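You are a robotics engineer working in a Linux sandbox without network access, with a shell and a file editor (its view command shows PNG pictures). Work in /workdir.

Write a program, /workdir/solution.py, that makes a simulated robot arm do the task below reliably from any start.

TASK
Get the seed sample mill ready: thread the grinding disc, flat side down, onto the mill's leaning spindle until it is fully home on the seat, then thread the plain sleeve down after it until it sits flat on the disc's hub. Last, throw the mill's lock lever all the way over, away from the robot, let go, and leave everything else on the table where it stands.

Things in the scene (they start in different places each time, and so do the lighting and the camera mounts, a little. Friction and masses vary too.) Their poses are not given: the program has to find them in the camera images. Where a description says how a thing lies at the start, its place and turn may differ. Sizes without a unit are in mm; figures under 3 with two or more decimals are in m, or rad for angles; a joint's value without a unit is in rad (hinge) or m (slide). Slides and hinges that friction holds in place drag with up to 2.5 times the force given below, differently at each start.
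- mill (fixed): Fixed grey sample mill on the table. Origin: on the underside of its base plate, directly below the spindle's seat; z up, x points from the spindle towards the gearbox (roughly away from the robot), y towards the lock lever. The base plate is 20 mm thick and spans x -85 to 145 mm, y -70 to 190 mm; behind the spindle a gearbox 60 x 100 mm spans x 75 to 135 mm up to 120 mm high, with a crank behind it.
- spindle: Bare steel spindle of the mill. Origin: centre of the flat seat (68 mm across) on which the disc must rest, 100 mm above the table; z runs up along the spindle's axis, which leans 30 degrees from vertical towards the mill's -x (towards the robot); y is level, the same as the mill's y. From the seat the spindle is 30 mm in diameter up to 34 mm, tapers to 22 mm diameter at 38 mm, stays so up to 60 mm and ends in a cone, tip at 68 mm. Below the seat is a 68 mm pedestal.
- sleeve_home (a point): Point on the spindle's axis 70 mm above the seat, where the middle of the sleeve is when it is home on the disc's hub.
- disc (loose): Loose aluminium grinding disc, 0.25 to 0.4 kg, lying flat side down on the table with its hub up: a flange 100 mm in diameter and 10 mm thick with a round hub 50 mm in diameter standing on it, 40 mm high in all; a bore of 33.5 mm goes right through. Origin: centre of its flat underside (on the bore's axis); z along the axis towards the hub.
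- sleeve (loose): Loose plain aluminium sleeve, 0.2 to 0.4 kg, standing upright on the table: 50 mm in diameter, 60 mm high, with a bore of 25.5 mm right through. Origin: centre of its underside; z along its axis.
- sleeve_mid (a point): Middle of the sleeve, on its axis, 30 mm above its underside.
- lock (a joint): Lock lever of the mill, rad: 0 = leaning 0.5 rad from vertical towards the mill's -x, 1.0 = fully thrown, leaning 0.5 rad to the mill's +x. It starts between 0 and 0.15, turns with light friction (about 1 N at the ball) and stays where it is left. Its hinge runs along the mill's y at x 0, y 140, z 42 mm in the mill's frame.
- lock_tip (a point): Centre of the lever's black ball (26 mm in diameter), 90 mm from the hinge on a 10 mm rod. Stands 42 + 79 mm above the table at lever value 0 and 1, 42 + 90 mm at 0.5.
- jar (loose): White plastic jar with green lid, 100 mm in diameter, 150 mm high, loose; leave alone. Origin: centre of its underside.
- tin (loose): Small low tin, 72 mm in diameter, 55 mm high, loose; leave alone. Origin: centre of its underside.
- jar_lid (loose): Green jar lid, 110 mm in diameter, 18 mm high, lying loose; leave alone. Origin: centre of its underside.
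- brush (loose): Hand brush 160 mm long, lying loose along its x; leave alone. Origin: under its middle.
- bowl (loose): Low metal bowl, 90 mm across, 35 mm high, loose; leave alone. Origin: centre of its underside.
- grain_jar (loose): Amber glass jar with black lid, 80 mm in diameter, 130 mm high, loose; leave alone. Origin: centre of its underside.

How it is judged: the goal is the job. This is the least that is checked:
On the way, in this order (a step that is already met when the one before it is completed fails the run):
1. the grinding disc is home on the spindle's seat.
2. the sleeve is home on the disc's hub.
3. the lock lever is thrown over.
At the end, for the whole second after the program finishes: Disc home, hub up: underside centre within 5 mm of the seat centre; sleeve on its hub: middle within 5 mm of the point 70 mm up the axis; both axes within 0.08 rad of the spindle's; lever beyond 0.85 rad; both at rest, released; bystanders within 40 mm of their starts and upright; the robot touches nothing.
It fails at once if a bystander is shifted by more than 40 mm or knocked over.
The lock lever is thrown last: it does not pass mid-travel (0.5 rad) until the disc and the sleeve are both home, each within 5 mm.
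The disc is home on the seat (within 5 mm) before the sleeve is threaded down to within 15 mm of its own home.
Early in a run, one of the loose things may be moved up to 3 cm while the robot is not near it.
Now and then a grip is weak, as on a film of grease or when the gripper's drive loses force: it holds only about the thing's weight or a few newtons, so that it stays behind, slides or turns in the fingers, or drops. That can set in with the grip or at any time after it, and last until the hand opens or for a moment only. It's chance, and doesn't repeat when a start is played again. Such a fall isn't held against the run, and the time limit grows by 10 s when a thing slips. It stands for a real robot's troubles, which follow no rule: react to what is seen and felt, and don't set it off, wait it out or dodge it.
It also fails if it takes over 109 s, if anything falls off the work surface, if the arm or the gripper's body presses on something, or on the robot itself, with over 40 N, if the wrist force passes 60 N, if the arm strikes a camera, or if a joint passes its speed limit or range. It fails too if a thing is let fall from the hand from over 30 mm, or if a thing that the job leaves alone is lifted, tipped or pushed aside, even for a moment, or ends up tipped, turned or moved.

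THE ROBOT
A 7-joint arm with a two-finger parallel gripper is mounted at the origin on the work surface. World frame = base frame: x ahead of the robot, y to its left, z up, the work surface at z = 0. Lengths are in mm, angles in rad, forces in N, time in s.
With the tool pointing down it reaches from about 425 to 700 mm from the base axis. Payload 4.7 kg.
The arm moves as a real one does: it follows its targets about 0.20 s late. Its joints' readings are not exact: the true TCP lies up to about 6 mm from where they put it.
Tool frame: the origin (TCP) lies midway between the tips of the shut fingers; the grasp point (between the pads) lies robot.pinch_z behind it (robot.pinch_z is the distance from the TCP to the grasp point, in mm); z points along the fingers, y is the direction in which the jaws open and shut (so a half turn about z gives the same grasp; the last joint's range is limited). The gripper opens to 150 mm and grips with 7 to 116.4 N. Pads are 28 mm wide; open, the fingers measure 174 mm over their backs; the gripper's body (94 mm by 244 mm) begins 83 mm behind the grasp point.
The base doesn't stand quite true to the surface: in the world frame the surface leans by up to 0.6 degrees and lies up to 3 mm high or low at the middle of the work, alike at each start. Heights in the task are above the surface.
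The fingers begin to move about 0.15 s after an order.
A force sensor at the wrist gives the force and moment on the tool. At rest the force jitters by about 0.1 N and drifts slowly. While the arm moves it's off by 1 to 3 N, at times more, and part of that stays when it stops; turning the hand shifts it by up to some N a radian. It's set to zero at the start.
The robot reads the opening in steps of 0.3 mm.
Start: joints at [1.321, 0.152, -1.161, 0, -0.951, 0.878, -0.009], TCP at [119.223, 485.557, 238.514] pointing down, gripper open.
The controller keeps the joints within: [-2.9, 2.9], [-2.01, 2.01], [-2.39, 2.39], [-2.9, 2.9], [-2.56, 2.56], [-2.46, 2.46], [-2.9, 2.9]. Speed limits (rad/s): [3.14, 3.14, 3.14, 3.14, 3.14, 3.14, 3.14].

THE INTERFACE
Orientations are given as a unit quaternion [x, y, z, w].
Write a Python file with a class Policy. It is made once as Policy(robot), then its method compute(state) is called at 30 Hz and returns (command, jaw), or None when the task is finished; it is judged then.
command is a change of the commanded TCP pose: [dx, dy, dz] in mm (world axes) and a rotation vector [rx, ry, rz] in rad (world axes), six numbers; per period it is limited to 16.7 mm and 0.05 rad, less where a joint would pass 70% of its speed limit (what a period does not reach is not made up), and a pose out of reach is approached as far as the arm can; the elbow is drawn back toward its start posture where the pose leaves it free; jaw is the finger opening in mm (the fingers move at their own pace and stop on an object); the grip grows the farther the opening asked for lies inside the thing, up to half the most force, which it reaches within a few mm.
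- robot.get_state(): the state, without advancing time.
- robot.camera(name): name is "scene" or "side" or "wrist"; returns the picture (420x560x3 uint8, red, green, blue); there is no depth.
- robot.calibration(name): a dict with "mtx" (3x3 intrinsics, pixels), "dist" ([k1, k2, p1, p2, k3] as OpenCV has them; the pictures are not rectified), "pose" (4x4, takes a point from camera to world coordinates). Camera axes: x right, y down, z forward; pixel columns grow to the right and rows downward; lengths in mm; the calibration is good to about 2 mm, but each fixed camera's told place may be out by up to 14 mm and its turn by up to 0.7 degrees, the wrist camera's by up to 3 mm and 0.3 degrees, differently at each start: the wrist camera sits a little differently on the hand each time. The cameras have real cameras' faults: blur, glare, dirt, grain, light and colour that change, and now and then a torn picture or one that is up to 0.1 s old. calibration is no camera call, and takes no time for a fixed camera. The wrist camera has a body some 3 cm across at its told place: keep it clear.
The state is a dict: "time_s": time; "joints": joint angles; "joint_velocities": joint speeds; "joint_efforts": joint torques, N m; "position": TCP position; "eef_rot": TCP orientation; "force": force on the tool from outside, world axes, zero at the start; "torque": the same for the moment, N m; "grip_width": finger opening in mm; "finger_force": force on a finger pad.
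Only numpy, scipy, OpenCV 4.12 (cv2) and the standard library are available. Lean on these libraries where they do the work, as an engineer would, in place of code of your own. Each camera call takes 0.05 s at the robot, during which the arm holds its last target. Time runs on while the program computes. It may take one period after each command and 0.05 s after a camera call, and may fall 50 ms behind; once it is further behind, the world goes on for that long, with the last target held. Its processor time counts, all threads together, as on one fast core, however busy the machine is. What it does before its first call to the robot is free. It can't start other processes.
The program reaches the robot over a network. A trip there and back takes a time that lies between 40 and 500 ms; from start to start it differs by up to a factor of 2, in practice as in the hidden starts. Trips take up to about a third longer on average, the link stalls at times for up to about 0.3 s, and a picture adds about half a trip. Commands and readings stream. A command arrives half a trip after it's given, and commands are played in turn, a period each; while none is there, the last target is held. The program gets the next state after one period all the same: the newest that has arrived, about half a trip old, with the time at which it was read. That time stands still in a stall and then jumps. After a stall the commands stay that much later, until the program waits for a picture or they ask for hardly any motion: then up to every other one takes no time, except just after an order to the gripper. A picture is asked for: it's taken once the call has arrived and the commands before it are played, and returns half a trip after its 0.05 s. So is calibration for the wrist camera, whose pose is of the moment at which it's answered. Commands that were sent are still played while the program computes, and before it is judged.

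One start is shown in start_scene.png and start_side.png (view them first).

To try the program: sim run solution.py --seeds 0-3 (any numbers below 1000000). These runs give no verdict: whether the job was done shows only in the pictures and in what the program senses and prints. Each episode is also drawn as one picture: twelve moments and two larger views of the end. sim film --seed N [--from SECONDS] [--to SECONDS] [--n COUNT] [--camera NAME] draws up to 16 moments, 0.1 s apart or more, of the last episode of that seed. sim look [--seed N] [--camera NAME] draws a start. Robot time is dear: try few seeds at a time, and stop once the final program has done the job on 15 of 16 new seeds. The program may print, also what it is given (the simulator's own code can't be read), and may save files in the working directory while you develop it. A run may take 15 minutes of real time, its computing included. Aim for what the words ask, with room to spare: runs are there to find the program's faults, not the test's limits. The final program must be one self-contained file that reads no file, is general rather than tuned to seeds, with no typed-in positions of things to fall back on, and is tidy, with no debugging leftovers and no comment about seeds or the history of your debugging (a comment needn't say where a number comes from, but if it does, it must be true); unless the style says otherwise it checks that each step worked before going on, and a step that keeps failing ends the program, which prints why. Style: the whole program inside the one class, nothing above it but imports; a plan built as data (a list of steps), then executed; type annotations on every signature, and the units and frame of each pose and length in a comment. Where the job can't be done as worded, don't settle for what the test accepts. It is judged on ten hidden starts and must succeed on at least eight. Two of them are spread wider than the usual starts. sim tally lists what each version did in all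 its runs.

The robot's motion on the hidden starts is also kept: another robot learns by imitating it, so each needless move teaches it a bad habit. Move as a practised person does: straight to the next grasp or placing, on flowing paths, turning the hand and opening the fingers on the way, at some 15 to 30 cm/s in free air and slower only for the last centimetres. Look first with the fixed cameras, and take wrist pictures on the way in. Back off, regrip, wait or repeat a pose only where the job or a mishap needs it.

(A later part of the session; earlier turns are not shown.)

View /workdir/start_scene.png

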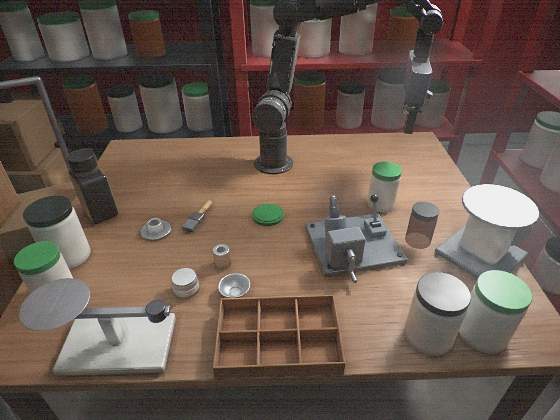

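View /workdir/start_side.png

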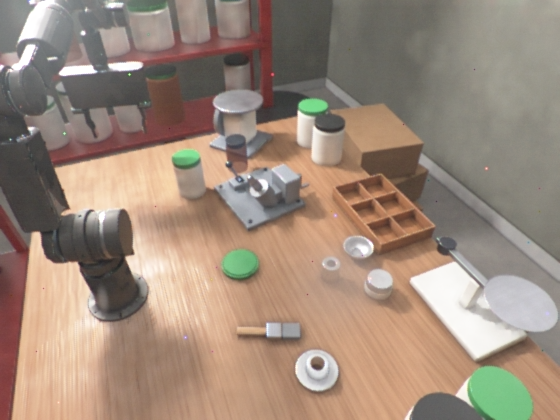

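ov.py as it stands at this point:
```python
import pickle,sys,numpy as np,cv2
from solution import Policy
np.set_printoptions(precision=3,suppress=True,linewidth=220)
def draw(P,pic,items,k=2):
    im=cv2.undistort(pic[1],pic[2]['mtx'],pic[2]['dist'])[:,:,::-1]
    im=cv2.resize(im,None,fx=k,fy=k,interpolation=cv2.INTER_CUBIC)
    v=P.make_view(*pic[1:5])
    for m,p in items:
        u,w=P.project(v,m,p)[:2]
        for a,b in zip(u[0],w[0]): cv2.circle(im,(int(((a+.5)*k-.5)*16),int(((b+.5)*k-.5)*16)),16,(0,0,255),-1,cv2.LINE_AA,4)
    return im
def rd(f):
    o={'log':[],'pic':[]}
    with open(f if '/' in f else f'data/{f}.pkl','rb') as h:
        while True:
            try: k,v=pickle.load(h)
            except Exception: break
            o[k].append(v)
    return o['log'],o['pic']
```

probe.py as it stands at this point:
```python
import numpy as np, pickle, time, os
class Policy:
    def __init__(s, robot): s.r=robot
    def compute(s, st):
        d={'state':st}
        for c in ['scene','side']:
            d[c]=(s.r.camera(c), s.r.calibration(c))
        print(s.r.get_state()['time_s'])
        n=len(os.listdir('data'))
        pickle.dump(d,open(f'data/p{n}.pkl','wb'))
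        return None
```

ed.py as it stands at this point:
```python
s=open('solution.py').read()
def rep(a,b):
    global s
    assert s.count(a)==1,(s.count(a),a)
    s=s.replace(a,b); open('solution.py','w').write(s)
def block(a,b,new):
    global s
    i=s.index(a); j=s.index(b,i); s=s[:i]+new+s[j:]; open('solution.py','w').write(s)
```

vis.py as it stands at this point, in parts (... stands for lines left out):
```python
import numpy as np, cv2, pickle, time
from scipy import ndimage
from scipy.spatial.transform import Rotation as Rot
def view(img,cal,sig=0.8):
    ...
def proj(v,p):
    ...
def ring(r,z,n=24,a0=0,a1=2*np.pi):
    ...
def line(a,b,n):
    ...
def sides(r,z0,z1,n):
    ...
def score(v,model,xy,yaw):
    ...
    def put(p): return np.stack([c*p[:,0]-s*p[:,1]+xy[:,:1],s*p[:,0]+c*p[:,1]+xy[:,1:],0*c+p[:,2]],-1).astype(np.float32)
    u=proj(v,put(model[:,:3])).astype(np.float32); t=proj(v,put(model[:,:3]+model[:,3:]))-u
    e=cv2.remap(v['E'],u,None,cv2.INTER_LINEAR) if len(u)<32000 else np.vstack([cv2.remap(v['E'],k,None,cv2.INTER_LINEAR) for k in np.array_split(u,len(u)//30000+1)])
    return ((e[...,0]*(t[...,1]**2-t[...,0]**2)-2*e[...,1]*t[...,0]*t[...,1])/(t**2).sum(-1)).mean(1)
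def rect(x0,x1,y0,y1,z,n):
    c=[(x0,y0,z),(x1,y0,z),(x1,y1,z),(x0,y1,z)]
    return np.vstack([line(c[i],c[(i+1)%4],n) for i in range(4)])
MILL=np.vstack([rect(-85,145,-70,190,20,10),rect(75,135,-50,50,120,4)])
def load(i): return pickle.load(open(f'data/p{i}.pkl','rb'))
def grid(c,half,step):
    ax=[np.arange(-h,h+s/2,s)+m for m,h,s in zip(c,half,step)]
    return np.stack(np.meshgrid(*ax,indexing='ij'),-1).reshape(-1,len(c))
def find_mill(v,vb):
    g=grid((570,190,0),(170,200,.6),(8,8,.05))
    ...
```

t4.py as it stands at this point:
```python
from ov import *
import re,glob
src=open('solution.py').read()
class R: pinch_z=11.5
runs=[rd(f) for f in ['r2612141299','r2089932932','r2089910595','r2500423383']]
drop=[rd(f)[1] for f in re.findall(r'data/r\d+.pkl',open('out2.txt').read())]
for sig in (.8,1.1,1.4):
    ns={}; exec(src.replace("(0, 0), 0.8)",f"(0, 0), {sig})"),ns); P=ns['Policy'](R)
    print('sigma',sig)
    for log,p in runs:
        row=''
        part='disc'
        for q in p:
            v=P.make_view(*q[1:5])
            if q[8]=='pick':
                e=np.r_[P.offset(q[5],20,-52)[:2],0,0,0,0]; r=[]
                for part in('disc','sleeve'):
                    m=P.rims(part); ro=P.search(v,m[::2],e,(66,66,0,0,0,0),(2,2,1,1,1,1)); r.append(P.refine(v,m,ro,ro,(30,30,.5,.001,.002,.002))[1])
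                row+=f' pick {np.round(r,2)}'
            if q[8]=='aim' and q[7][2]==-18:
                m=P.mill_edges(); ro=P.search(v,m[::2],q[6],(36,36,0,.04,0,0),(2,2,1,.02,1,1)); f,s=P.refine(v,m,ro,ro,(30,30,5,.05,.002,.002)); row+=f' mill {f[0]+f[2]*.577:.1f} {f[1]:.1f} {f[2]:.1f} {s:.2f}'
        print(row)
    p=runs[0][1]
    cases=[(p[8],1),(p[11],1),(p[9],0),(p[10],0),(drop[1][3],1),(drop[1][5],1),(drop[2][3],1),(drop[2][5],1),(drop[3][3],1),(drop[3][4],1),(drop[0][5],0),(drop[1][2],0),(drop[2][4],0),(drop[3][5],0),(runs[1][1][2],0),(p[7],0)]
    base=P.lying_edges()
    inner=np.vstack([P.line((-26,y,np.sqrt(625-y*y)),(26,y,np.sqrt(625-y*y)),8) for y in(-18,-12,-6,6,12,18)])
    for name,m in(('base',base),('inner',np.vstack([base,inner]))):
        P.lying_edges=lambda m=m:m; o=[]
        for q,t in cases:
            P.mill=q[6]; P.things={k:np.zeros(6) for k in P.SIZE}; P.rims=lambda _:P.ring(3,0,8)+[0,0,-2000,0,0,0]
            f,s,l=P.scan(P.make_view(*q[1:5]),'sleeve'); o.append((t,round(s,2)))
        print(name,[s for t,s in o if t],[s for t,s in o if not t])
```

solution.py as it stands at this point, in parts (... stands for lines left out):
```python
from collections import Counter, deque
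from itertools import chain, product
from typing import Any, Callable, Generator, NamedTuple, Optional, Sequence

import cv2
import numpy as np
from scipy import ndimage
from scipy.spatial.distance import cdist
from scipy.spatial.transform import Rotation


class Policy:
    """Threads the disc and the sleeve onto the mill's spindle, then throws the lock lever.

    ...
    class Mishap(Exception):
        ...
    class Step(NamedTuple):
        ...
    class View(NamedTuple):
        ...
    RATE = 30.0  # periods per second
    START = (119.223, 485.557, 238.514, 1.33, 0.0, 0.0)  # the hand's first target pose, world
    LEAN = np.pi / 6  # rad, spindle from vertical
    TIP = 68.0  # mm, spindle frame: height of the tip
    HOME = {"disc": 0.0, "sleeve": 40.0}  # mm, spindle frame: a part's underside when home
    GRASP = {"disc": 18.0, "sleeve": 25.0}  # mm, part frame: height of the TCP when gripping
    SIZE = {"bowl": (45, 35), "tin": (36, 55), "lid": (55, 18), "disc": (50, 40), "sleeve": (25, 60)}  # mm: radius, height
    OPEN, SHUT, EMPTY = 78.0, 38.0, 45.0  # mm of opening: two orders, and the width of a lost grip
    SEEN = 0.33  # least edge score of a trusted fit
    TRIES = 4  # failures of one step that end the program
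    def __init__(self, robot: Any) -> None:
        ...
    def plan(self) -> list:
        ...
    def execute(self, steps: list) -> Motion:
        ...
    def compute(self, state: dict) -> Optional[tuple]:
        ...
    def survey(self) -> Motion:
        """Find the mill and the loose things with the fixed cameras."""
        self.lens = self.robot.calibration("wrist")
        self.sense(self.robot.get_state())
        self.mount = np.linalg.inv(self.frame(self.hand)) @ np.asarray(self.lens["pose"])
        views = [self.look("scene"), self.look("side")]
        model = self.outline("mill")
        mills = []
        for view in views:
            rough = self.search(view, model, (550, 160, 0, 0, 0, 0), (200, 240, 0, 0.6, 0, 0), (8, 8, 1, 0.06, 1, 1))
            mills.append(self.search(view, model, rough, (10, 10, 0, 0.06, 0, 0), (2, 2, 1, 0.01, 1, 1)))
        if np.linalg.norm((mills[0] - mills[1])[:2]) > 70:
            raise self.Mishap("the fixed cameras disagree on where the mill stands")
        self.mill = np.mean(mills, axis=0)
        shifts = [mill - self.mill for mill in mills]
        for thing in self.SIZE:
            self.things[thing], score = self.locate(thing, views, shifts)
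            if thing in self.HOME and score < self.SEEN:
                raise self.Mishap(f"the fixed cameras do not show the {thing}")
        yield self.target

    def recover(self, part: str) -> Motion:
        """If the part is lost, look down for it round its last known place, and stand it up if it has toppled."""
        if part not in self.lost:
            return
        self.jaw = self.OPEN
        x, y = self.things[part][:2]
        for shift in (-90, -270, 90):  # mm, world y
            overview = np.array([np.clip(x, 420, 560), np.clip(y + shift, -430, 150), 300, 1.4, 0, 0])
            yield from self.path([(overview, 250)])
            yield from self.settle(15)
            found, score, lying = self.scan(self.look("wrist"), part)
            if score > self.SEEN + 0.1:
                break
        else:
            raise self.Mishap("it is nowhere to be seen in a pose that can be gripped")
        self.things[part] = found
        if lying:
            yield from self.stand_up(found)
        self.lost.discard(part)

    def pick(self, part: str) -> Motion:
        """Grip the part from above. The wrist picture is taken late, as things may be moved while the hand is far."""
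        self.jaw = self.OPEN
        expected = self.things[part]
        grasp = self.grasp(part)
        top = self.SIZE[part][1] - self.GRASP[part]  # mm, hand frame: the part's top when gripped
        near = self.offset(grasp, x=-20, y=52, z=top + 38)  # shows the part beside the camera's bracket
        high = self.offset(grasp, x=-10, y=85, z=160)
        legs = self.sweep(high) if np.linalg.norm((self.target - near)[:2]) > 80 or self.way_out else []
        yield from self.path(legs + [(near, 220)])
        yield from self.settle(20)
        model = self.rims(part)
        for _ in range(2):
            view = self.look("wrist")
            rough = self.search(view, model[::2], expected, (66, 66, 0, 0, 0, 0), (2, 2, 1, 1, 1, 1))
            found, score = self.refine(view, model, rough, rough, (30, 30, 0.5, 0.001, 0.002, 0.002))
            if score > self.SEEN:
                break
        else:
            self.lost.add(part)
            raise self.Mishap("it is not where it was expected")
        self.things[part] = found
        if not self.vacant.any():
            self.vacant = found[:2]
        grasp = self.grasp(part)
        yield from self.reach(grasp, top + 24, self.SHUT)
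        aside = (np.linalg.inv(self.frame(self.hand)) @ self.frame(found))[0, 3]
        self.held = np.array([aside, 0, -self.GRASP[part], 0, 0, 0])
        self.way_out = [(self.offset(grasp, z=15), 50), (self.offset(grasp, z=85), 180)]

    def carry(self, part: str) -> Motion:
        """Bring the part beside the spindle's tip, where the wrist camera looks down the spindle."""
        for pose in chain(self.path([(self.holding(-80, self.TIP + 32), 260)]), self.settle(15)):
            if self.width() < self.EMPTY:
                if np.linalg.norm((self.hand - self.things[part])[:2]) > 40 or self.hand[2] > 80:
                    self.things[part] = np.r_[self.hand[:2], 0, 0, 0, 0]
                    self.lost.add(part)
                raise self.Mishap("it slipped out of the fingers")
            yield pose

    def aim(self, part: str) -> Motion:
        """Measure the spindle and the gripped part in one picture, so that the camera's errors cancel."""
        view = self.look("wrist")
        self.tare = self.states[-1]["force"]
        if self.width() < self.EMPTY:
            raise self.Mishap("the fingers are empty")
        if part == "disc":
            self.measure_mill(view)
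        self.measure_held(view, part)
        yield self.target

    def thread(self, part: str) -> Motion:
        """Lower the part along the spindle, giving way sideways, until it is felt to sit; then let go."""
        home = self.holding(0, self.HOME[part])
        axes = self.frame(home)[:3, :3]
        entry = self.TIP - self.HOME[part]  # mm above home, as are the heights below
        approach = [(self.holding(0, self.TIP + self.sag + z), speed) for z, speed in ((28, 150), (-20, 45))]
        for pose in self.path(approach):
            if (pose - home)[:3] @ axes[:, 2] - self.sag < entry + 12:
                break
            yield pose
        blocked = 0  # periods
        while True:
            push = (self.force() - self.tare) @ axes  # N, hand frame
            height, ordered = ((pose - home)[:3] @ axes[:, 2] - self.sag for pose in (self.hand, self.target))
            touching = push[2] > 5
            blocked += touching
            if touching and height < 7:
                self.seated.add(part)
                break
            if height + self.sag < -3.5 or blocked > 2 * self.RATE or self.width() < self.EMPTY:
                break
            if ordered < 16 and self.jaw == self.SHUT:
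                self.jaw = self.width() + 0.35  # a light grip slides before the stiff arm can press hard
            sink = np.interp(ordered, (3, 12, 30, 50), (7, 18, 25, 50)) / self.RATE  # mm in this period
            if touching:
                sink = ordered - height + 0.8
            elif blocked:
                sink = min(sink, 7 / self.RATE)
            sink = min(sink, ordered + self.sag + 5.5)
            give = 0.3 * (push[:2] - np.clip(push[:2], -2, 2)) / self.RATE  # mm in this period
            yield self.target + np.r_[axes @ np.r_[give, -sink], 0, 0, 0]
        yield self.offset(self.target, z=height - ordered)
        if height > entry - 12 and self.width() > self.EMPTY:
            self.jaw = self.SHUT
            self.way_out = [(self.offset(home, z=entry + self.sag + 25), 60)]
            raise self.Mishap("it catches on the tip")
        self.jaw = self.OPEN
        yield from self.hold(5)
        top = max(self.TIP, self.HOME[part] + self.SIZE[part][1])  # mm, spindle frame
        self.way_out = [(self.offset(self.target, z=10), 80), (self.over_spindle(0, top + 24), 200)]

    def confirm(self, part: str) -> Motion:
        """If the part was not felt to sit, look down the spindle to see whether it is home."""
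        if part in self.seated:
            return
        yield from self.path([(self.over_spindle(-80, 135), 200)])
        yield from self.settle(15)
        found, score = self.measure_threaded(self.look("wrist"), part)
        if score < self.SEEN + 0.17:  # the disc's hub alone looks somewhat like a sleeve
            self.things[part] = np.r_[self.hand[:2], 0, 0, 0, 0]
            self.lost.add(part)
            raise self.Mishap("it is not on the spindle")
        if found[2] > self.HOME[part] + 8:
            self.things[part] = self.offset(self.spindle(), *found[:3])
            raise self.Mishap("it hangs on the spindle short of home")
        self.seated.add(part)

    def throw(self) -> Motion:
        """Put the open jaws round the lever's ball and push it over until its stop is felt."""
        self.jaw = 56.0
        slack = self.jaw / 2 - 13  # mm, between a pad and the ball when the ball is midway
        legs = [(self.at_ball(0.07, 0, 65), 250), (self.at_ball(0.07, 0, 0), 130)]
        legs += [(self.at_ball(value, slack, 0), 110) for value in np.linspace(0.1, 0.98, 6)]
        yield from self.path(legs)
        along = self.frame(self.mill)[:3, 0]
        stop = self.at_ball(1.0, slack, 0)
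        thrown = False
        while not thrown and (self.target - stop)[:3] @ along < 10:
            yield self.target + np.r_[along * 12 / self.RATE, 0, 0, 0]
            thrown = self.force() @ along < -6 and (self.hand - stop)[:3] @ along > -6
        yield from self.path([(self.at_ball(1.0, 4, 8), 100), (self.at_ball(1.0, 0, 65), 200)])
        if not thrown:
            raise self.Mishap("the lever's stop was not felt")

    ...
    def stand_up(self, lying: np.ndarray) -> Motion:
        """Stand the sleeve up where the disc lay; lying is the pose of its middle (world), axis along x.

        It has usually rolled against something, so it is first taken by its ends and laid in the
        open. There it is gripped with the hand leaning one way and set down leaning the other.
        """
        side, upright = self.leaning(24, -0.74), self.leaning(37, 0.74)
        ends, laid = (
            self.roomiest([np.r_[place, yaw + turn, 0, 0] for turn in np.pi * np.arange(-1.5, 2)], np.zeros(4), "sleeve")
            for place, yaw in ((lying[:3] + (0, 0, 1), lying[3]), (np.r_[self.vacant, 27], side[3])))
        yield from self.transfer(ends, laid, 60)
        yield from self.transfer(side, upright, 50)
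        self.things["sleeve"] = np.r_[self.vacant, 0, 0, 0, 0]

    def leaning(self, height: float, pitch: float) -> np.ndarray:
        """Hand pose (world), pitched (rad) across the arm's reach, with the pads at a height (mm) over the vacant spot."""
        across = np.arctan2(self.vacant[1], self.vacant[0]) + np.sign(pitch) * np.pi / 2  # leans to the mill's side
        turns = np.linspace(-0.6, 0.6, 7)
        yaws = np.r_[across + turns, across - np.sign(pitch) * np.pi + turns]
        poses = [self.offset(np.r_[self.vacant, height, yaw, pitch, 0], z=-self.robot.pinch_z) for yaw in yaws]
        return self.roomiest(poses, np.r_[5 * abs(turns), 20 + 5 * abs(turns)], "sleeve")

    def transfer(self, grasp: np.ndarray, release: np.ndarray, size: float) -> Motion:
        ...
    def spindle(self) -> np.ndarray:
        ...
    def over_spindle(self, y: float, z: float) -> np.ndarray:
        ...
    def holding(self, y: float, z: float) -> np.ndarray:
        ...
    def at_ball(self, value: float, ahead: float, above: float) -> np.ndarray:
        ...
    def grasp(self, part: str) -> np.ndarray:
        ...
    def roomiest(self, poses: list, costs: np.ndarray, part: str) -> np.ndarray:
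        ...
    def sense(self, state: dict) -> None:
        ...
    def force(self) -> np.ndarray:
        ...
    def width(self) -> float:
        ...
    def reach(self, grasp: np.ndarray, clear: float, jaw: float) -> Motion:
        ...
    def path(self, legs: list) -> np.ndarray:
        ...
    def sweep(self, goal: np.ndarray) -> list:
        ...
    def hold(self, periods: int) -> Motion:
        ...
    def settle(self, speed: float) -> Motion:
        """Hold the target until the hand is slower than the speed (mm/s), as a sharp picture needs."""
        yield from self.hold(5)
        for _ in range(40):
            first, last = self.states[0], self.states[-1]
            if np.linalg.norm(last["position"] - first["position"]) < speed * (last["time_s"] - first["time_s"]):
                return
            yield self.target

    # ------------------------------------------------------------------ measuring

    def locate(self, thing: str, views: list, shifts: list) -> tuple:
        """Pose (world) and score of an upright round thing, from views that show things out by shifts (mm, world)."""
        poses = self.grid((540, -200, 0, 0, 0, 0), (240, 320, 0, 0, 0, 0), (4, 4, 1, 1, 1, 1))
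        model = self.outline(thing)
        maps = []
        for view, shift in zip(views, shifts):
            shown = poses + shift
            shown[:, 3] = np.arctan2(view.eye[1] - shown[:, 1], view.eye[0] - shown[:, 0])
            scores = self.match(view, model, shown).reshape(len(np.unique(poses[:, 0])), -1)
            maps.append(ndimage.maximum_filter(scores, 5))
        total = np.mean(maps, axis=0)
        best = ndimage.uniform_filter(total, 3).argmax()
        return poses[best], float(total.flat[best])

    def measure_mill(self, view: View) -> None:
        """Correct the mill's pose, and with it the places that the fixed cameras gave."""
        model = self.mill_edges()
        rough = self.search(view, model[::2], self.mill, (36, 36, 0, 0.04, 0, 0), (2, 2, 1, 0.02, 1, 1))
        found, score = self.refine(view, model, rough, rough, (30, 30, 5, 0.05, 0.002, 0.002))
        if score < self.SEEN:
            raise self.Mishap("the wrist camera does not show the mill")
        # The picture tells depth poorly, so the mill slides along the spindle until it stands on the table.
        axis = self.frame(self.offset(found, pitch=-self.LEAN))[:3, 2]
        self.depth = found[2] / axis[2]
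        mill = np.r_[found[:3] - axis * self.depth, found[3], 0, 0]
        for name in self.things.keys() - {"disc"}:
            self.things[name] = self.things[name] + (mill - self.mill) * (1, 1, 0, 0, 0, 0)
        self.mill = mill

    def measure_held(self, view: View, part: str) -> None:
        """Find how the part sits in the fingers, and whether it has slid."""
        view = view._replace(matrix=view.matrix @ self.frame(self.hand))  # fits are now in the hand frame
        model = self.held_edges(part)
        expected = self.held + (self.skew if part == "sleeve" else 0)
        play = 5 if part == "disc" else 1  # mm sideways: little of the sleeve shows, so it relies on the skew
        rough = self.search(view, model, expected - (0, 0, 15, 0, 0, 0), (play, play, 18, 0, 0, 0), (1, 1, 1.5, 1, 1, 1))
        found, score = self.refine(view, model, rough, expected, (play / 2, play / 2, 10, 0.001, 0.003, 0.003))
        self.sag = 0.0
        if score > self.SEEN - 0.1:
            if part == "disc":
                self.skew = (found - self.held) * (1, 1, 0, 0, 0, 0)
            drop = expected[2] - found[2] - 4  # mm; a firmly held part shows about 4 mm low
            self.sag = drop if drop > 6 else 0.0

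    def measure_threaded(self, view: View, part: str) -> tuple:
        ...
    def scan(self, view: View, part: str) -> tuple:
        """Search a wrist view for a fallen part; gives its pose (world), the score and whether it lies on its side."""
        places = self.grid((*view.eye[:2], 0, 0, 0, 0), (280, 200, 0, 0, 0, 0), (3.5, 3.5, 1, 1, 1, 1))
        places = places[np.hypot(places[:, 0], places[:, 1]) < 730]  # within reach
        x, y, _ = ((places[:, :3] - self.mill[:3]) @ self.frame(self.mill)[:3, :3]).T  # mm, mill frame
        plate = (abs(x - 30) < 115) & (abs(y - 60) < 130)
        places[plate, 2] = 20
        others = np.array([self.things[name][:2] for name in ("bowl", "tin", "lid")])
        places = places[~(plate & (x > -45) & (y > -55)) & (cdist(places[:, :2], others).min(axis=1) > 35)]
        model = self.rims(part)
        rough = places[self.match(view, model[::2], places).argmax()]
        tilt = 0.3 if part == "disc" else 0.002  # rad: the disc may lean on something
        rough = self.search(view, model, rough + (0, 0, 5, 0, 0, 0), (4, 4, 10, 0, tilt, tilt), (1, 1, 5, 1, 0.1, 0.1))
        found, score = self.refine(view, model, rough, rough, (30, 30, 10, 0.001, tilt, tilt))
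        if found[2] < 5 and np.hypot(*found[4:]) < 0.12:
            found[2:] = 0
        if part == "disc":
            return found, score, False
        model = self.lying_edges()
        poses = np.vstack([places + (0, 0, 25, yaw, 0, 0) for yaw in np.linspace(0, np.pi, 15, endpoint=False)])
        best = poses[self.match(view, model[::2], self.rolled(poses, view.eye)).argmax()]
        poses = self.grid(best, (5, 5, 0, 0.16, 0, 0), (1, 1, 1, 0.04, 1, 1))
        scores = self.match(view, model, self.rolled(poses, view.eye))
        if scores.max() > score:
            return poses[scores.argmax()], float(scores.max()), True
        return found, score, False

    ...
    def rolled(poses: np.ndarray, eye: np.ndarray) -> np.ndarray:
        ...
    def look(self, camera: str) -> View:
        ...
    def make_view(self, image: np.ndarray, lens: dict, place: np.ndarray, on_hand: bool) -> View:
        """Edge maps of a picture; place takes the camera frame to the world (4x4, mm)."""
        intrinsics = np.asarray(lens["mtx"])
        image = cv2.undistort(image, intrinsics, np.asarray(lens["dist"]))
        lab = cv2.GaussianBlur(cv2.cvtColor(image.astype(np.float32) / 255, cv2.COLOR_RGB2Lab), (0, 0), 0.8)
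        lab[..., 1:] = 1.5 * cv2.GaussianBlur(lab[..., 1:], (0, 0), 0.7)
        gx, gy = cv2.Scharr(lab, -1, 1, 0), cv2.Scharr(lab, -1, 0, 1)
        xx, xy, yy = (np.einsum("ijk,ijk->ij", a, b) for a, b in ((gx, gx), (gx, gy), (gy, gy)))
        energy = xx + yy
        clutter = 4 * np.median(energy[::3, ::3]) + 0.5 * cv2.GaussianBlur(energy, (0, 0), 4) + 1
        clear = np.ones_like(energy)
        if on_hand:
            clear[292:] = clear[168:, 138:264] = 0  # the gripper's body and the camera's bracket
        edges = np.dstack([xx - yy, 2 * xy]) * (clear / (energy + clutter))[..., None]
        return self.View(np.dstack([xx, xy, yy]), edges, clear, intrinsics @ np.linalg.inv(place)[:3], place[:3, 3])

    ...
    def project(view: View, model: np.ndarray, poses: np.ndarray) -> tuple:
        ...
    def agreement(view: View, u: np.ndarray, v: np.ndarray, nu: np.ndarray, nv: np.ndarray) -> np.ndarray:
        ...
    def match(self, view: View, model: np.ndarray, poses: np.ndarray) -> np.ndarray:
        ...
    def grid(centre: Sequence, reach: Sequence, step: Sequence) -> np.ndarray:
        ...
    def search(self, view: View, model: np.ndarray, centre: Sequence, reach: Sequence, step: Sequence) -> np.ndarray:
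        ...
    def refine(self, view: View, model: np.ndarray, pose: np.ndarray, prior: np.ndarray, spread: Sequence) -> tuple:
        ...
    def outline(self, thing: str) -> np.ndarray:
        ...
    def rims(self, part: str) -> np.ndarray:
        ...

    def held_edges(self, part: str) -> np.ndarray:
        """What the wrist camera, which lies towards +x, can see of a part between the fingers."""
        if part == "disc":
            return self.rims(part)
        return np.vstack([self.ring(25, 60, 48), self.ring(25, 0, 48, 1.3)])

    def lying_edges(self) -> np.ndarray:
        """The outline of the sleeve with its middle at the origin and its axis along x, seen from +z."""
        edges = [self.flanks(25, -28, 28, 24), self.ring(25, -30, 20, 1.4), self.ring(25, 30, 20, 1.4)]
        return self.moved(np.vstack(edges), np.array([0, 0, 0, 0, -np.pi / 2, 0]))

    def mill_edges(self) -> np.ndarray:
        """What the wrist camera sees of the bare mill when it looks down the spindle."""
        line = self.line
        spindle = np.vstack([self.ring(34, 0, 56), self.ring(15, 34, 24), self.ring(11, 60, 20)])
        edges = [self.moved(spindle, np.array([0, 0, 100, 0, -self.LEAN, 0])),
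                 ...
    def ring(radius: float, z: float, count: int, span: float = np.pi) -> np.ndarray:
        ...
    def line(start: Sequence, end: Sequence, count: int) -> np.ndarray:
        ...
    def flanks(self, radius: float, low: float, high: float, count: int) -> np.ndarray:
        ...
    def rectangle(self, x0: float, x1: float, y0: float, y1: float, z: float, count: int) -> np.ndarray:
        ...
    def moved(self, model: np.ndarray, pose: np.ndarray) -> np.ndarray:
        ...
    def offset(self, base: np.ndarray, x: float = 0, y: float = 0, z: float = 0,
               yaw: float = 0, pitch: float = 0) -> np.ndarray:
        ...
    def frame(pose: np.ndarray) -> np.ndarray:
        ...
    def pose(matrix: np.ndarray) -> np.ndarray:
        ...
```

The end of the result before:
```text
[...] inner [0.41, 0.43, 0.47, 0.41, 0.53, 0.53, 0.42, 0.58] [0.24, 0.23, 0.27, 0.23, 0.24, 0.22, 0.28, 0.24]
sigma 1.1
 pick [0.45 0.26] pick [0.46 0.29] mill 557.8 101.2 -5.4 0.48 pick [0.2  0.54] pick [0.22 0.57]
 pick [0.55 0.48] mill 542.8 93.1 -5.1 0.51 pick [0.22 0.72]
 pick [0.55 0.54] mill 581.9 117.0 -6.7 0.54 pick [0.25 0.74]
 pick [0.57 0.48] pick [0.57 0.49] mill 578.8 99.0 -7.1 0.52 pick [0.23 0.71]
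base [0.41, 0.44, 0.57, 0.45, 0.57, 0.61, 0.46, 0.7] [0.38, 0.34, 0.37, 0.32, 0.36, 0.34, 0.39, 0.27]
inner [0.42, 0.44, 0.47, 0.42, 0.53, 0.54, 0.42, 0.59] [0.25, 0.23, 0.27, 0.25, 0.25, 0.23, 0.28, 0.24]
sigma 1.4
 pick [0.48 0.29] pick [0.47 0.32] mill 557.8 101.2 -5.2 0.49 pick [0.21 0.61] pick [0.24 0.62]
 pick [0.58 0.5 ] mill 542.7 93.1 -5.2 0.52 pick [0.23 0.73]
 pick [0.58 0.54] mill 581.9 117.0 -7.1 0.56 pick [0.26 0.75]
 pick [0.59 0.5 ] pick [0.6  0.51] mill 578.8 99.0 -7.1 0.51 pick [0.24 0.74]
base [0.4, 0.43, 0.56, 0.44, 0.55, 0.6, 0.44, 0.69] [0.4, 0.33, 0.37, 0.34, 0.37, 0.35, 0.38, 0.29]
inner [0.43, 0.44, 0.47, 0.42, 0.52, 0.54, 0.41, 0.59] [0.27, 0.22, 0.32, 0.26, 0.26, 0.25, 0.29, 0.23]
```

```bash
cd /workdir; cat > t5.py <<'E'
from ov import *
import glob
ims=[]
for f in glob.glob('data/p*.pkl'):
    d=pickle.load(open(f,'rb')); ims+=[(f,c,d[c][0]) for c in d if c!='state']
for f in glob.glob('data/r*.pkl'): ims+=[(f,q[0],q[1]) for q in rd(f)[1]]
res=[]
for f,c,im in ims:
    g=cv2.GaussianBlur(cv2.cvtColor(im,cv2.COLOR_RGB2GRAY).astype(np.float32),(9,1),1.5)
    gx=g[:,4:]-g[:,:-4]; gx/=np.abs(gx)+6
    d=np.abs(gx[1:]-gx[:-1]).mean(1)
    from scipy.ndimage import median_filter
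    r=d/median_filter(d,9); r[:3]=r[-3:]=0
    res.append((r.max(),r.argmax(),f,c,im))
res.sort(key=lambda x:-x[0]); print(len(res)); print([(round(float(a),2),int(b),f,c) for a,b,f,c,_ in res[:16]])
o=[cv2.line(x[4][:,:,::-1].copy(),(0,int(x[1])),(25,int(x[1])),(0,0,255),2) for x in res[:6]]
cv2.imwrite('m.png',np.vstack([np.hstack(o[:3]),np.hstack(o[3:])]))
E
python3 t5.py
```

View /workdir/m.png

```text
122
[(2.91, 301, 'data/r2089910372.pkl', '20.3'), (2.85, 301, 'data/r2296902479.pkl', '14.7'), (2.84, 301, 'data/r2296902479.pkl', '22.5'), (2.67, 303, 'data/r2296837834.pkl', '14.3'), (2.63, 301, 'data/r2089910372.pkl', '6.5'), (2.57, 301, 'data/r2089910372.pkl', '25.5'), (2.56, 303, 'data/r2296837834.pkl', '23.4'), (2.48, 303, 'data/r2296837834.pkl', '16.0'), (2.45, 293, 'data/r2089910595.pkl', '18.6'), (2.39, 301, 'data/r2500423383.pkl', '5.7'), (2.37, 301, 'data/r2089910372.pkl', '12.3'), (2.32, 306, 'data/r2089932932.pkl', '6.1'), (2.25, 301, 'data/r2296902479.pkl', '12.4'), (2.22, 301, 'data/r2500423383.pkl', '13.5'), (2.17, 291, 'data/r2296781630.pkl', '22.0'), (2.15, 301, 'data/r2296902479.pkl', '5.0')]
```

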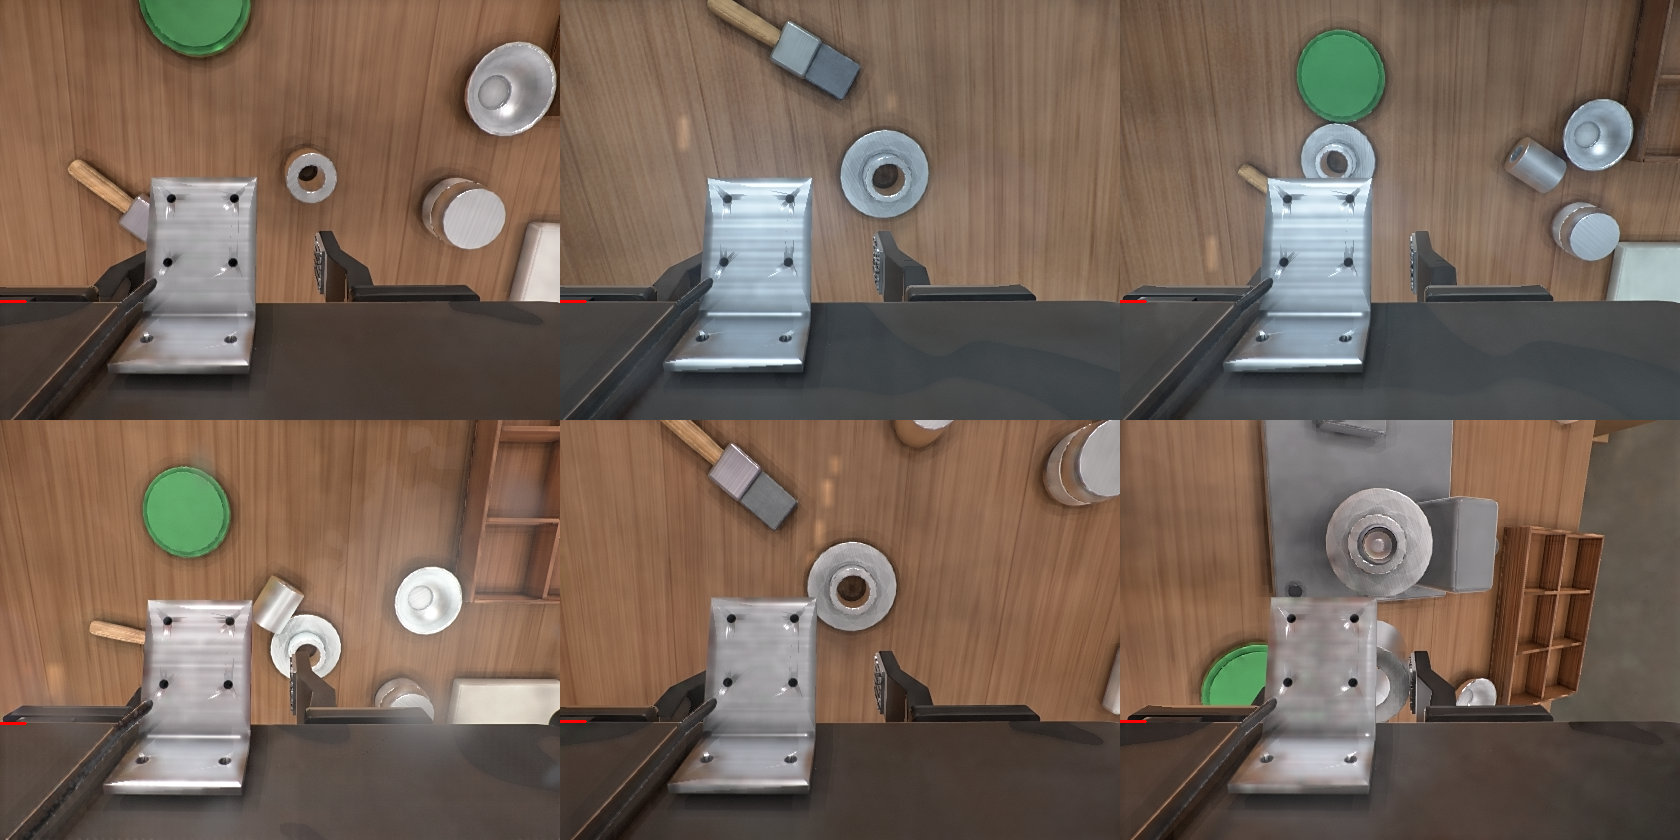

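```bash
cd /workdir; cat > probe.py <<'E'
import numpy as np, pickle
class Policy:
    def __init__(s, robot): s.r=robot
    def compute(s, st):
        pickle.dump([s.r.camera('wrist') for _ in range(90)],open('data/burst.pkl','wb'))
E
sim run probe.py --seeds 3 | head -1
sed -i 's/r\[:3\]=r\[-3:\]=0/r[:3]=r[280:]=0/; s/^res=\[\]/ims+=[("burst",i,m) for i,m in enumerate(pickle.load(open("data\/burst.pkl","rb")))]\nres=[]/' t5.py; python3 t5.py; python3 -c "
import pickle,numpy as np,cv2
B=np.array([cv2.GaussianBlur(cv2.cvtColor(b,cv2.COLOR_RGB2GRAY).astype(np.float32),(0,0),1) for b in pickle.load(open('data/burst.pkl','rb'))])
B/=B.mean((1,2),keepdims=True);m=np.median(B,0);print(np.round(np.abs(B-m).mean(2).max(1),3))"
```

View /workdir/m.png

```text
seed 3: ran (26.99 s, 0.07 s of it while the program computed)
212
[(2.13, 184, 'data/r2089932932.pkl', '6.1'), (2.1, 179, 'data/r2296837834.pkl', '6.6'), (2.07, 179, 'data/r2296837834.pkl', '14.3'), (1.95, 279, 'data/r2089910595.pkl', '23.5'), (1.94, 279, 'data/r2089910595.pkl', '11.1'), (1.9, 130, 'data/p15.pkl', 'scene'), (1.86, 58, 'data/p11.pkl', 'scene'), (1.81, 177, 'data/r2296902479.pkl', '22.5'), (1.78, 53, 'data/p0.pkl', 'scene'), (1.7, 48, 'data/r2296837834.pkl', '23.4'), (1.68, 53, 'data/r2089910680.pkl', '0.1'), (1.68, 53, 'data/r1890121301.pkl', '0.1'), (1.68, 100, 'data/p9.pkl', 'side'), (1.66, 279, 'data/r2089910595.pkl', '5.8'), (1.64, 257, 'data/r2089910372.pkl', '25.5'), (1.63, 58, 'data/p8.pkl', 'scene')]
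[0.018 0.019 0.015 0.008 0.009 0.008 0.007 0.007 0.005 0.003 0.004 0.004
 0.004 0.004 0.004 0.004 0.004 0.003 0.004 0.003 0.003 0.003 0.003 0.003
 0.003 0.003 0.003 0.003 0.003 0.003 0.003 0.003 0.003 0.003 0.003 0.003
 0.003 0.003 0.003 0.003 0.003 0.003 0.003 0.003 0.003 0.003 0.003 0.003
 0.003 0.003 0.003 0.003 0.003 0.003 0.003 0.003 0.003 0.003 0.003 0.003
 0.003 0.003 0.003 0.003 0.003 0.003 0.003 0.003 0.003 0.003 0.003 0.003
 0.003 0.003 0.003 0.003 0.003 0.003 0.003 0.003 0.003 0.003 0.003 0.003
 0.003 0.003 0.003 0.003 0.003 0.003]
```

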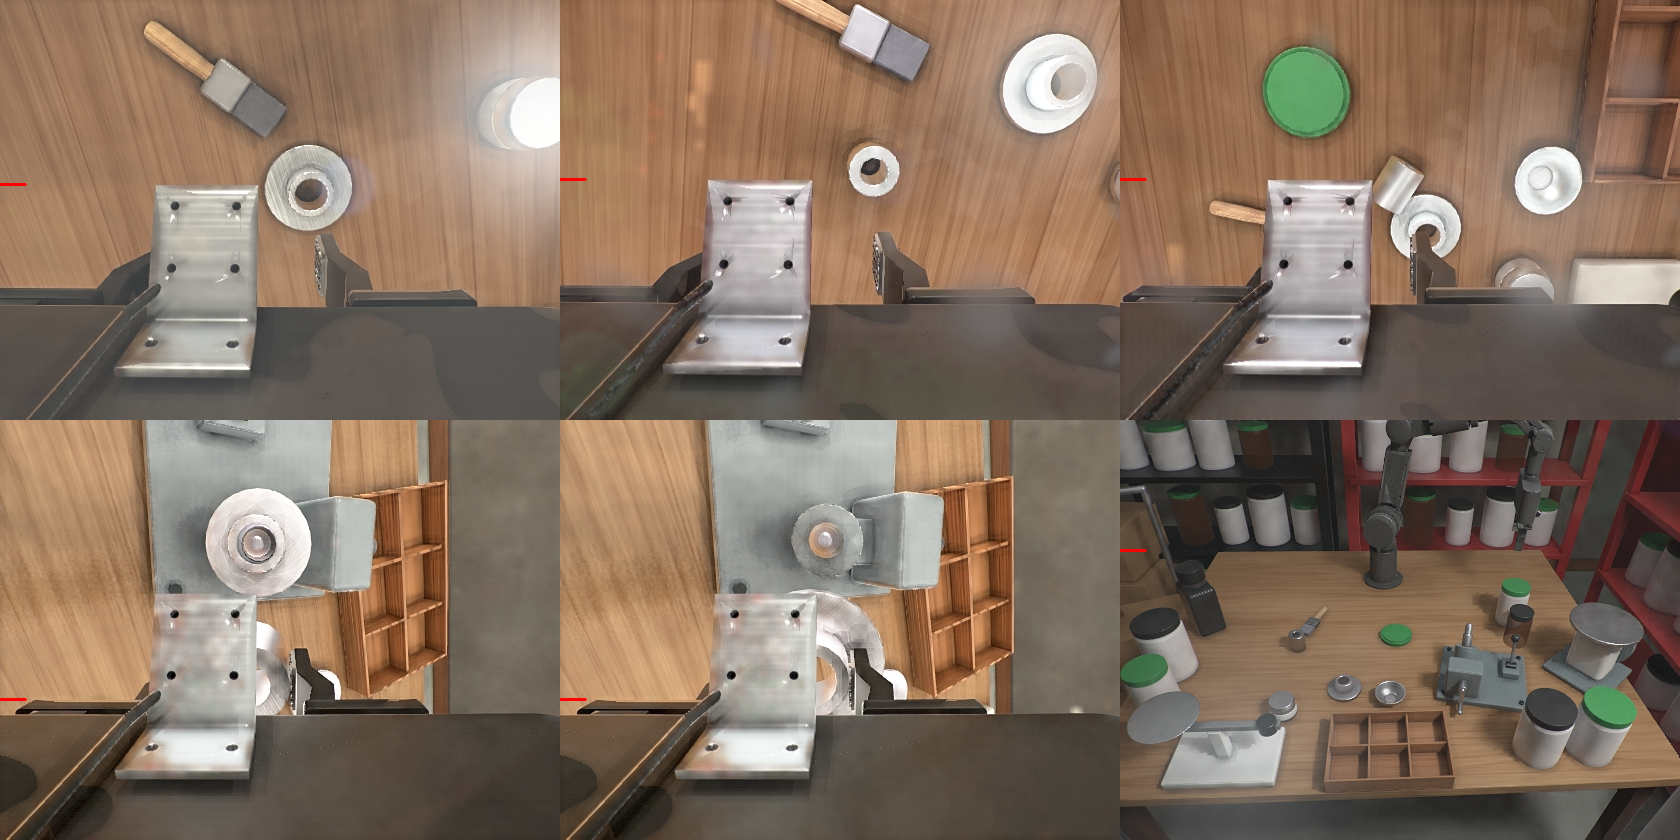

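```bash
cd /workdir; python3 - <<'E'
from ed import *
block('''        model = self.outline("mill")''','''    def recover(''','''        model = self.outline("mill")
        poses = self.grid(*self.MILL_AREA)
        scores = np.array([self.match(view, model, poses) for view in views])
        rough = poses[scores.max(axis=0).argmax()]
        mills = [self.search(view, model, rough, (48, 48, 0, 0.06, 0, 0), (3, 3, 1, 0.02, 1, 1)) for view in views]
        self.mill = np.mean(mills, axis=0)
        certainty = self.locate(views, [mill - self.mill for mill in mills]) | {"mill": scores.max()}
        for thing in ("mill", *self.HOME):
            if certainty[thing] < self.FAINT:
                raise self.Mishap(f"the fixed cameras do not show the {thing}")
        yield self.target

''')
block("    def locate(","    def measure_mill(",'''    def locate(self, views: list[View], shifts: list[np.ndarray]) -> dict[str, float]:
        """Place the round things and give their scores; each view shows things out by its shift (mm, world)."""
        poses = self.grid(*self.PARTS_AREA)
        scores = np.zeros((len(self.SIZE), len(poses)))
        for view, shift in zip(views, shifts):
            shown = poses + shift
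            shown[:, 3] = np.arctan2(view.eye[1] - shown[:, 1], view.eye[0] - shown[:, 0])
            for row, thing in zip(scores, self.SIZE):
                plane = self.match(view, self.outline(thing), shown).reshape(len(np.unique(poses[:, 0])), -1)
                row += (0.9 * ndimage.maximum_filter(plane, 5) + 0.1 * plane).ravel() / len(views)
        # The things resemble one another, so the likeliest sites are shared out among them, one each.
        unclaimed = scores.max(axis=0)
        sites = []
        for _ in range(len(self.SIZE) + 3):
            distance = np.linalg.norm(poses - poses[unclaimed.argmax()], axis=1)
            sites.append(np.where(distance < 36, scores, -1).argmax(axis=1))
            unclaimed[distance < 66] = -1
        sites = np.transpose(sites)
        table = np.take_along_axis(scores, sites, axis=1)
        chosen = linear_sum_assignment(table, maximize=True)
        self.things = dict(zip(self.SIZE, poses[sites[chosen]]))
        return dict(zip(self.SIZE, table[chosen]))

''')
rep("from scipy.spatial.distance","from scipy.optimize import linear_sum_assignment\nfrom scipy.spatial.distance")
block("    SIZE = {","    def __init__",'''    # mm: radius and height of the round things that stand where the parts do
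    SIZE = {"bowl": (45, 35), "tin": (36, 55), "lid": (55, 18), "disc": (50, 40), "sleeve": (25, 60)}
    # Stretches of table that the fixed cameras search: centre, reach and step of a lattice of poses, world
    MILL_AREA = (550, 160, 0, 0, 0, 0), (200, 240, 0, 0.6, 0, 0), (8, 8, 1, 0.06, 1, 1)
    PARTS_AREA = (530, -200, 0, 0, 0, 0), (252, 320, 0, 0, 0, 0), (4, 4, 1, 1, 1, 1)
    OPEN, SHUT, EMPTY = 78.0, 38.0, 45.0  # mm of opening: two orders, and the width below which a grip is lost
    FAINT, SEEN, CLEAR = 0.23, 0.34, 0.5  # edge scores that a fit must reach, by how easily it is mistaken
    TRIES = 4  # failures of one step that end the program

''')
rep("if score > self.SEEN + 0.1:","if score > self.SEEN:")
rep("if score < self.SEEN + 0.17:","if score < self.CLEAR:")
rep("if score > self.SEEN - 0.1:","if score > self.FAINT:")
rep('''        if score < self.SEEN:
            raise self.Mishap("the wrist camera does not show the mill")''','''        if score < self.FAINT:
            raise self.Mishap("the wrist camera does not show the mill")''')
rep("cv2.GaussianBlur(cv2.cvtColor(image.astype(np.float32) / 255, cv2.COLOR_RGB2Lab), (0, 0), 0.8)",
    "cv2.cvtColor(image.astype(np.float32) / 255, cv2.COLOR_RGB2Lab)\n        lab = cv2.GaussianBlur(lab, (0, 0), 1.1 if on_hand else 0.8)")
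block("    def lying_edges(","        return self.moved",'''    def lying_edges(self) -> np.ndarray:
        """The sleeve with its middle at the origin and its axis along x, seen from +z: outline and streaks of sheen."""
        edges = [self.flanks(25, -28, 28, 24), self.ring(25, -30, 20, 1.4), self.ring(25, 30, 20, 1.4)]
        edges += [self.line((x, y, -26), (x, y, 26), 8) for x, y in self.ring(25, 0, 6, 0.9)[:, :2]]
''')
block("        if found[2] < 5 and","        if part == \"disc\":\n            return",'''        # The picture tells depth poorly: a leaning disc has its rim on the table, a level part lies on its support.
        lean = np.hypot(*found[4:])
        found[2:] = (50 * np.sin(lean), *found[3:]) if lean > 0.12 else place[2:]
''')
rep('''        rough = places[self.match(view, model[::2], places).argmax()]''','''        place = places[self.match(view, model[::2], places).argmax()]''')
rep("rough = self.search(view, model, rough + (0, 0, 5, 0, 0, 0), (4, 4, 10, 0, tilt, tilt)","rough = self.search(view, model, place, (4, 4, 10, 0, tilt, tilt)")
rep("> 80 or self.way_out else []","> 130 or self.way_out else []")
rep('''                if np.linalg.norm((self.hand - self.things[part])[:2]) > 40 or self.hand[2] > 80:
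''','''                lifted = self.hand - self.things[part]
                if np.linalg.norm(lifted[:2]) > 40 or lifted[2] > self.SIZE[part][1] + 45:  # else it stayed behind
''')
rep('''        if self.width() < self.EMPTY:
            raise self.Mishap("the fingers are empty")''','''        if not self.EMPTY < self.width() < 55:
            raise self.Mishap("the fingers do not hold it")''')
rep("        blocked = 0  # periods\n","        blocked, wary = 0, 0  # periods: spent in contact, and still to go slowly after the last contact\n")
rep("            blocked += touching\n","            blocked, wary = blocked + touching, 20 if touching else wary - 1\n")
rep("elif blocked:","elif wary > 0:")
block("        self.jaw = 56.0","        stop = self",'''        opening = 62.0  # mm
        slack = opening / 2 - 13  # mm between a pad and the ball when the ball is midway
        along, across = self.frame(self.mill)[:3, :2].T
        legs = [(self.at_ball(0.07, 0, 65), 250), (self.at_ball(0.07, 0, 0), 130)]
        legs += [(self.at_ball(value, slack, 0), 110) for value in np.linspace(0.1, 0.98, 6)]
        for pose in self.path(legs):
            if (pose - self.mill)[:3] @ across > 50:  # clear of the sleeve
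                self.jaw = opening
            yield pose
''')
block("        ends, laid = (","        yield from self.transfer(ends",'''        ends = self.endwise(lying[:3] + (0, 0, 1), lying[3], self.target[3])
        laid = self.endwise(np.r_[self.vacant, 27], side[3], ends[3])
''')
rep("    def leaning(",'''    def endwise(self, place: np.ndarray, heading: float, yaw: float) -> np.ndarray:
        """Hand pose at a place (mm, world) with the jaws along a heading, turned least from a yaw (rad, world)."""
        yaws = heading + np.pi * np.arange(-1.5, 2)
        return self.roomiest([np.r_[place, turn, 0, 0] for turn in yaws], 3 * abs(yaws - yaw), "sleeve")

    def leaning(''')
rep('''            if np.linalg.norm(last["position"] - first["position"]) < speed * (last["time_s"] - first["time_s"]):
                return''','''            slow = np.linalg.norm(last["position"] - first["position"]) < speed * (last["time_s"] - first["time_s"])
            if slow and np.linalg.norm((self.hand - self.target)[:3]) < 6:
                return''')
rep("Hold the target until the hand is slower than","Hold the target until the hand is there and slower than")
E
cat > t6.py <<'E'
from ov import *
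import glob,time
class R:
    pinch_z=11.5
    def __init__(s,d): s.d=d
    def camera(s,c): return s.d[c][0]
    def calibration(s,c): return s.d[c][1] if c!='wrist' else {'pose':np.eye(4)}
    def get_state(s): return s.d['state']
for i in range(18):
    P=Policy(R(pickle.load(open(f'data/p{i}.pkl','rb')))); loc=P.locate; o={}
    P.locate=lambda *a:(o.update(loc(*a)),dict(o))[1]
    t=time.time(); list(P.survey()); print(i,P.mill[[0,1,3]],*[f'{k} {v[:2]} {o[k]:.2f}' for k,v in P.things.items()],f'{time.time()-t:.2f}')
for f in sorted(glob.glob('data/r2*.pkl')):
    log,p=rd(f); o=[]
    for i in range(1,len(log)):
        if log[i][3]==38 and log[i-1][3]>70:
            g=log[i][1]; H=np.array([l[2] for l in log[i-25:i+70]])-g; d=np.hypot(H[:,0],H[:,1]); up=np.arange(len(H))>38
            o.append([d[~up&(H[:,2]<35)].max(initial=0),d[up&(H[:,2]<20)].max(initial=0),d[up&(H[:,2]<40)].max(initial=0),d[up&(H[:,2]<57)].max(initial=0)])
    print(f,np.round(o,1).tolist())
E
python3 t6.py;  python3 -c "
from ov import *
log,p=rd('r2612141299');cv2.imwrite('m.png',np.hstack([cv2.resize(p[1][1][300:370,220:310,::-1],None,fx=8,fy=8,interpolation=2),cv2.resize(p[0][1][180:250,140:230,::-1],None,fx=8,fy=8,interpolation=2)]))"
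```

View /workdir/m.png

```text
0 [496.5   55.5    0.22] bowl [ 674. -180.] 0.73 tin [ 654. -292.] 0.54 lid [334.  -8.] 0.71 disc [ 402. -324.] 0.53 sleeve [ 554. -256.] 0.58 0.72
1 [534.5  129.    -0.06] bowl [ 690. -128.] 0.70 tin [ 678. -300.] 0.50 lid [338. -28.] 0.69 disc [ 438. -132.] 0.47 sleeve [ 598. -248.] 0.46 0.64
2 [554.5  112.    -0.21] bowl [682. -76.] 0.77 tin [ 658. -304.] 0.62 lid [354.  -4.] 0.74 disc [ 426. -340.] 0.53 sleeve [510. -48.] 0.54 0.63
3 [489.5  101.     0.05] bowl [ 698. -132.] 0.78 tin [ 678. -260.] 0.59 lid [386. -64.] 0.75 disc [ 470. -396.] 0.57 sleeve [ 506. -228.] 0.55 0.63
4 [574.   117.    -0.21] bowl [ 654. -124.] 0.69 tin [ 654. -288.] 0.48 lid [370. -72.] 0.63 disc [ 422. -260.] 0.48 sleeve [ 474. -124.] 0.44 0.63
5 [580.    93.5    0.16] bowl [ 690. -164.] 0.61 tin [ 678. -280.] 0.43 lid [322.  24.] 0.67 disc [ 458. -424.] 0.45 sleeve [ 478. -140.] 0.43 0.64
6 [569.   108.5   -0.04] bowl [ 714. -140.] 0.73 tin [ 718. -252.] 0.52 lid [358.  -4.] 0.74 disc [502. -92.] 0.53 sleeve [ 374. -344.] 0.51 0.65
7 [452.5  142.5   -0.13] bowl [ 694. -108.] 0.75 tin [ 698. -236.] 0.61 lid [370. -44.] 0.76 disc [ 386. -352.] 0.56 sleeve [ 582. -116.] 0.54 0.64
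8 [564.5  169.     0.15] bowl [ 710. -164.] 0.77 tin [ 698. -316.] 0.58 lid [406. -60.] 0.76 disc [ 542. -240.] 0.54 sleeve [ 390. -348.] 0.56 0.62
9 [574.5  105.5    0.14] bowl [ 686. -128.] 0.63 tin [ 698. -288.] 0.49 lid [366.  32.] 0.73 disc [ 582. -180.] 0.56 sleeve [ 450. -344.] 0.63 0.61
10 [588.5  108.5   -0.18] bowl [ 686. -152.] 0.78 tin [ 666. -268.] 0.57 lid [358.  56.] 0.75 disc [ 458. -340.] 0.51 sleeve [ 474. -144.] 0.52 0.62
11 [453.5  237.5   -0.23] bowl [ 686. -184.] 0.71 tin [ 702. -340.] 0.46 lid [378.  12.] 0.75 disc [ 506. -184.] 0.49 sleeve [ 590. -348.] 0.51 0.61
12 [555.5   90.     0.22] bowl [ 694. -124.] 0.68 tin [ 678. -324.] 0.54 lid [330. -24.] 0.73 disc [578. -88.] 0.55 sleeve [ 474. -412.] 0.57 0.61
13 [580.5  157.    -0.12] bowl [ 666. -136.] 0.75 tin [ 658. -288.] 0.61 lid [342.   0.] 0.74 disc [ 410. -312.] 0.59 sleeve [ 506. -128.] 0.53 0.61
14 [538.5   86.     0.09] bowl [646. -84.] 0.63 tin [ 694. -268.] 0.46 lid [338. -16.] 0.70 disc [ 562. -272.] 0.51 sleeve [ 466. -184.] 0.53 0.62
15 [552.   238.5   -0.23] bowl [670.   8.] 0.69 tin [ 702. -280.] 0.48 lid [382.  40.] 0.75 disc [ 622. -124.] 0.54 sleeve [ 434. -284.] 0.51 0.62
16 [501.  104.5   0.1] bowl [ 718. -152.] 0.63 tin [ 678. -256.] 0.51 lid [326.  12.] 0.70 disc [ 478. -248.] 0.52 sleeve [ 566. -416.] 0.55 0.61
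17 [579.5   83.5   -0.06] bowl [ 694. -160.] 0.74 tin [ 702. -312.] 0.48 lid [394. -24.] 0.71 disc [ 390. -216.] 0.56 sleeve [ 506. -348.] 0.56 0.62
data/r2089910372.pkl [[0.5, 6.8, 6.8, 6.8], [0.5, 6.1, 6.1, 6.1]]
data/r2089910595.pkl [[1.0, 6.5, 6.5, 6.5], [2.1, 6.3, 6.3, 6.3]]
data/r2089910680.pkl [[0.3, 6.9, 6.9, 6.9], [0.8, 7.0, 7.0, 7.0]]
data/r2089932932.pkl [[1.0, 5.9, 5.9, 5.9], [0.7, 5.7, 5.7, 5.7]]
data/r2296758748.pkl [[0.8, 5.3, 5.3, 5.3], [1.1, 6.9, 6.9, 6.9]]
data/r2296781630.pkl [[1.5, 4.8, 4.8, 4.8], [0.7, 6.4, 6.4, 6.4]]
data/r2296837834.pkl [[0.5, 4.9, 4.9, 4.9], [0.6, 6.5, 6.5, 6.5]]
data/r2296902479.pkl [[3.5, 5.3, 5.3, 5.3], [0.6, 6.3, 6.3, 6.3]]
data/r2491326450.pkl []
data/r2500423383.pkl [[1.2, 3.3, 3.3, 3.3], [2.9, 5.8, 5.8, 5.8], [0.2, 6.3, 6.3, 6.3]]
data/r2612141299.pkl [[6.1, 6.6, 6.6, 6.6], [8.7, 5.1, 6.4, 11.2], [4.4, 5.3, 5.3, 5.3], [29.9, 3.7, 3.7, 3.7], [4.9, 5.0, 5.0, 5.0]]
```

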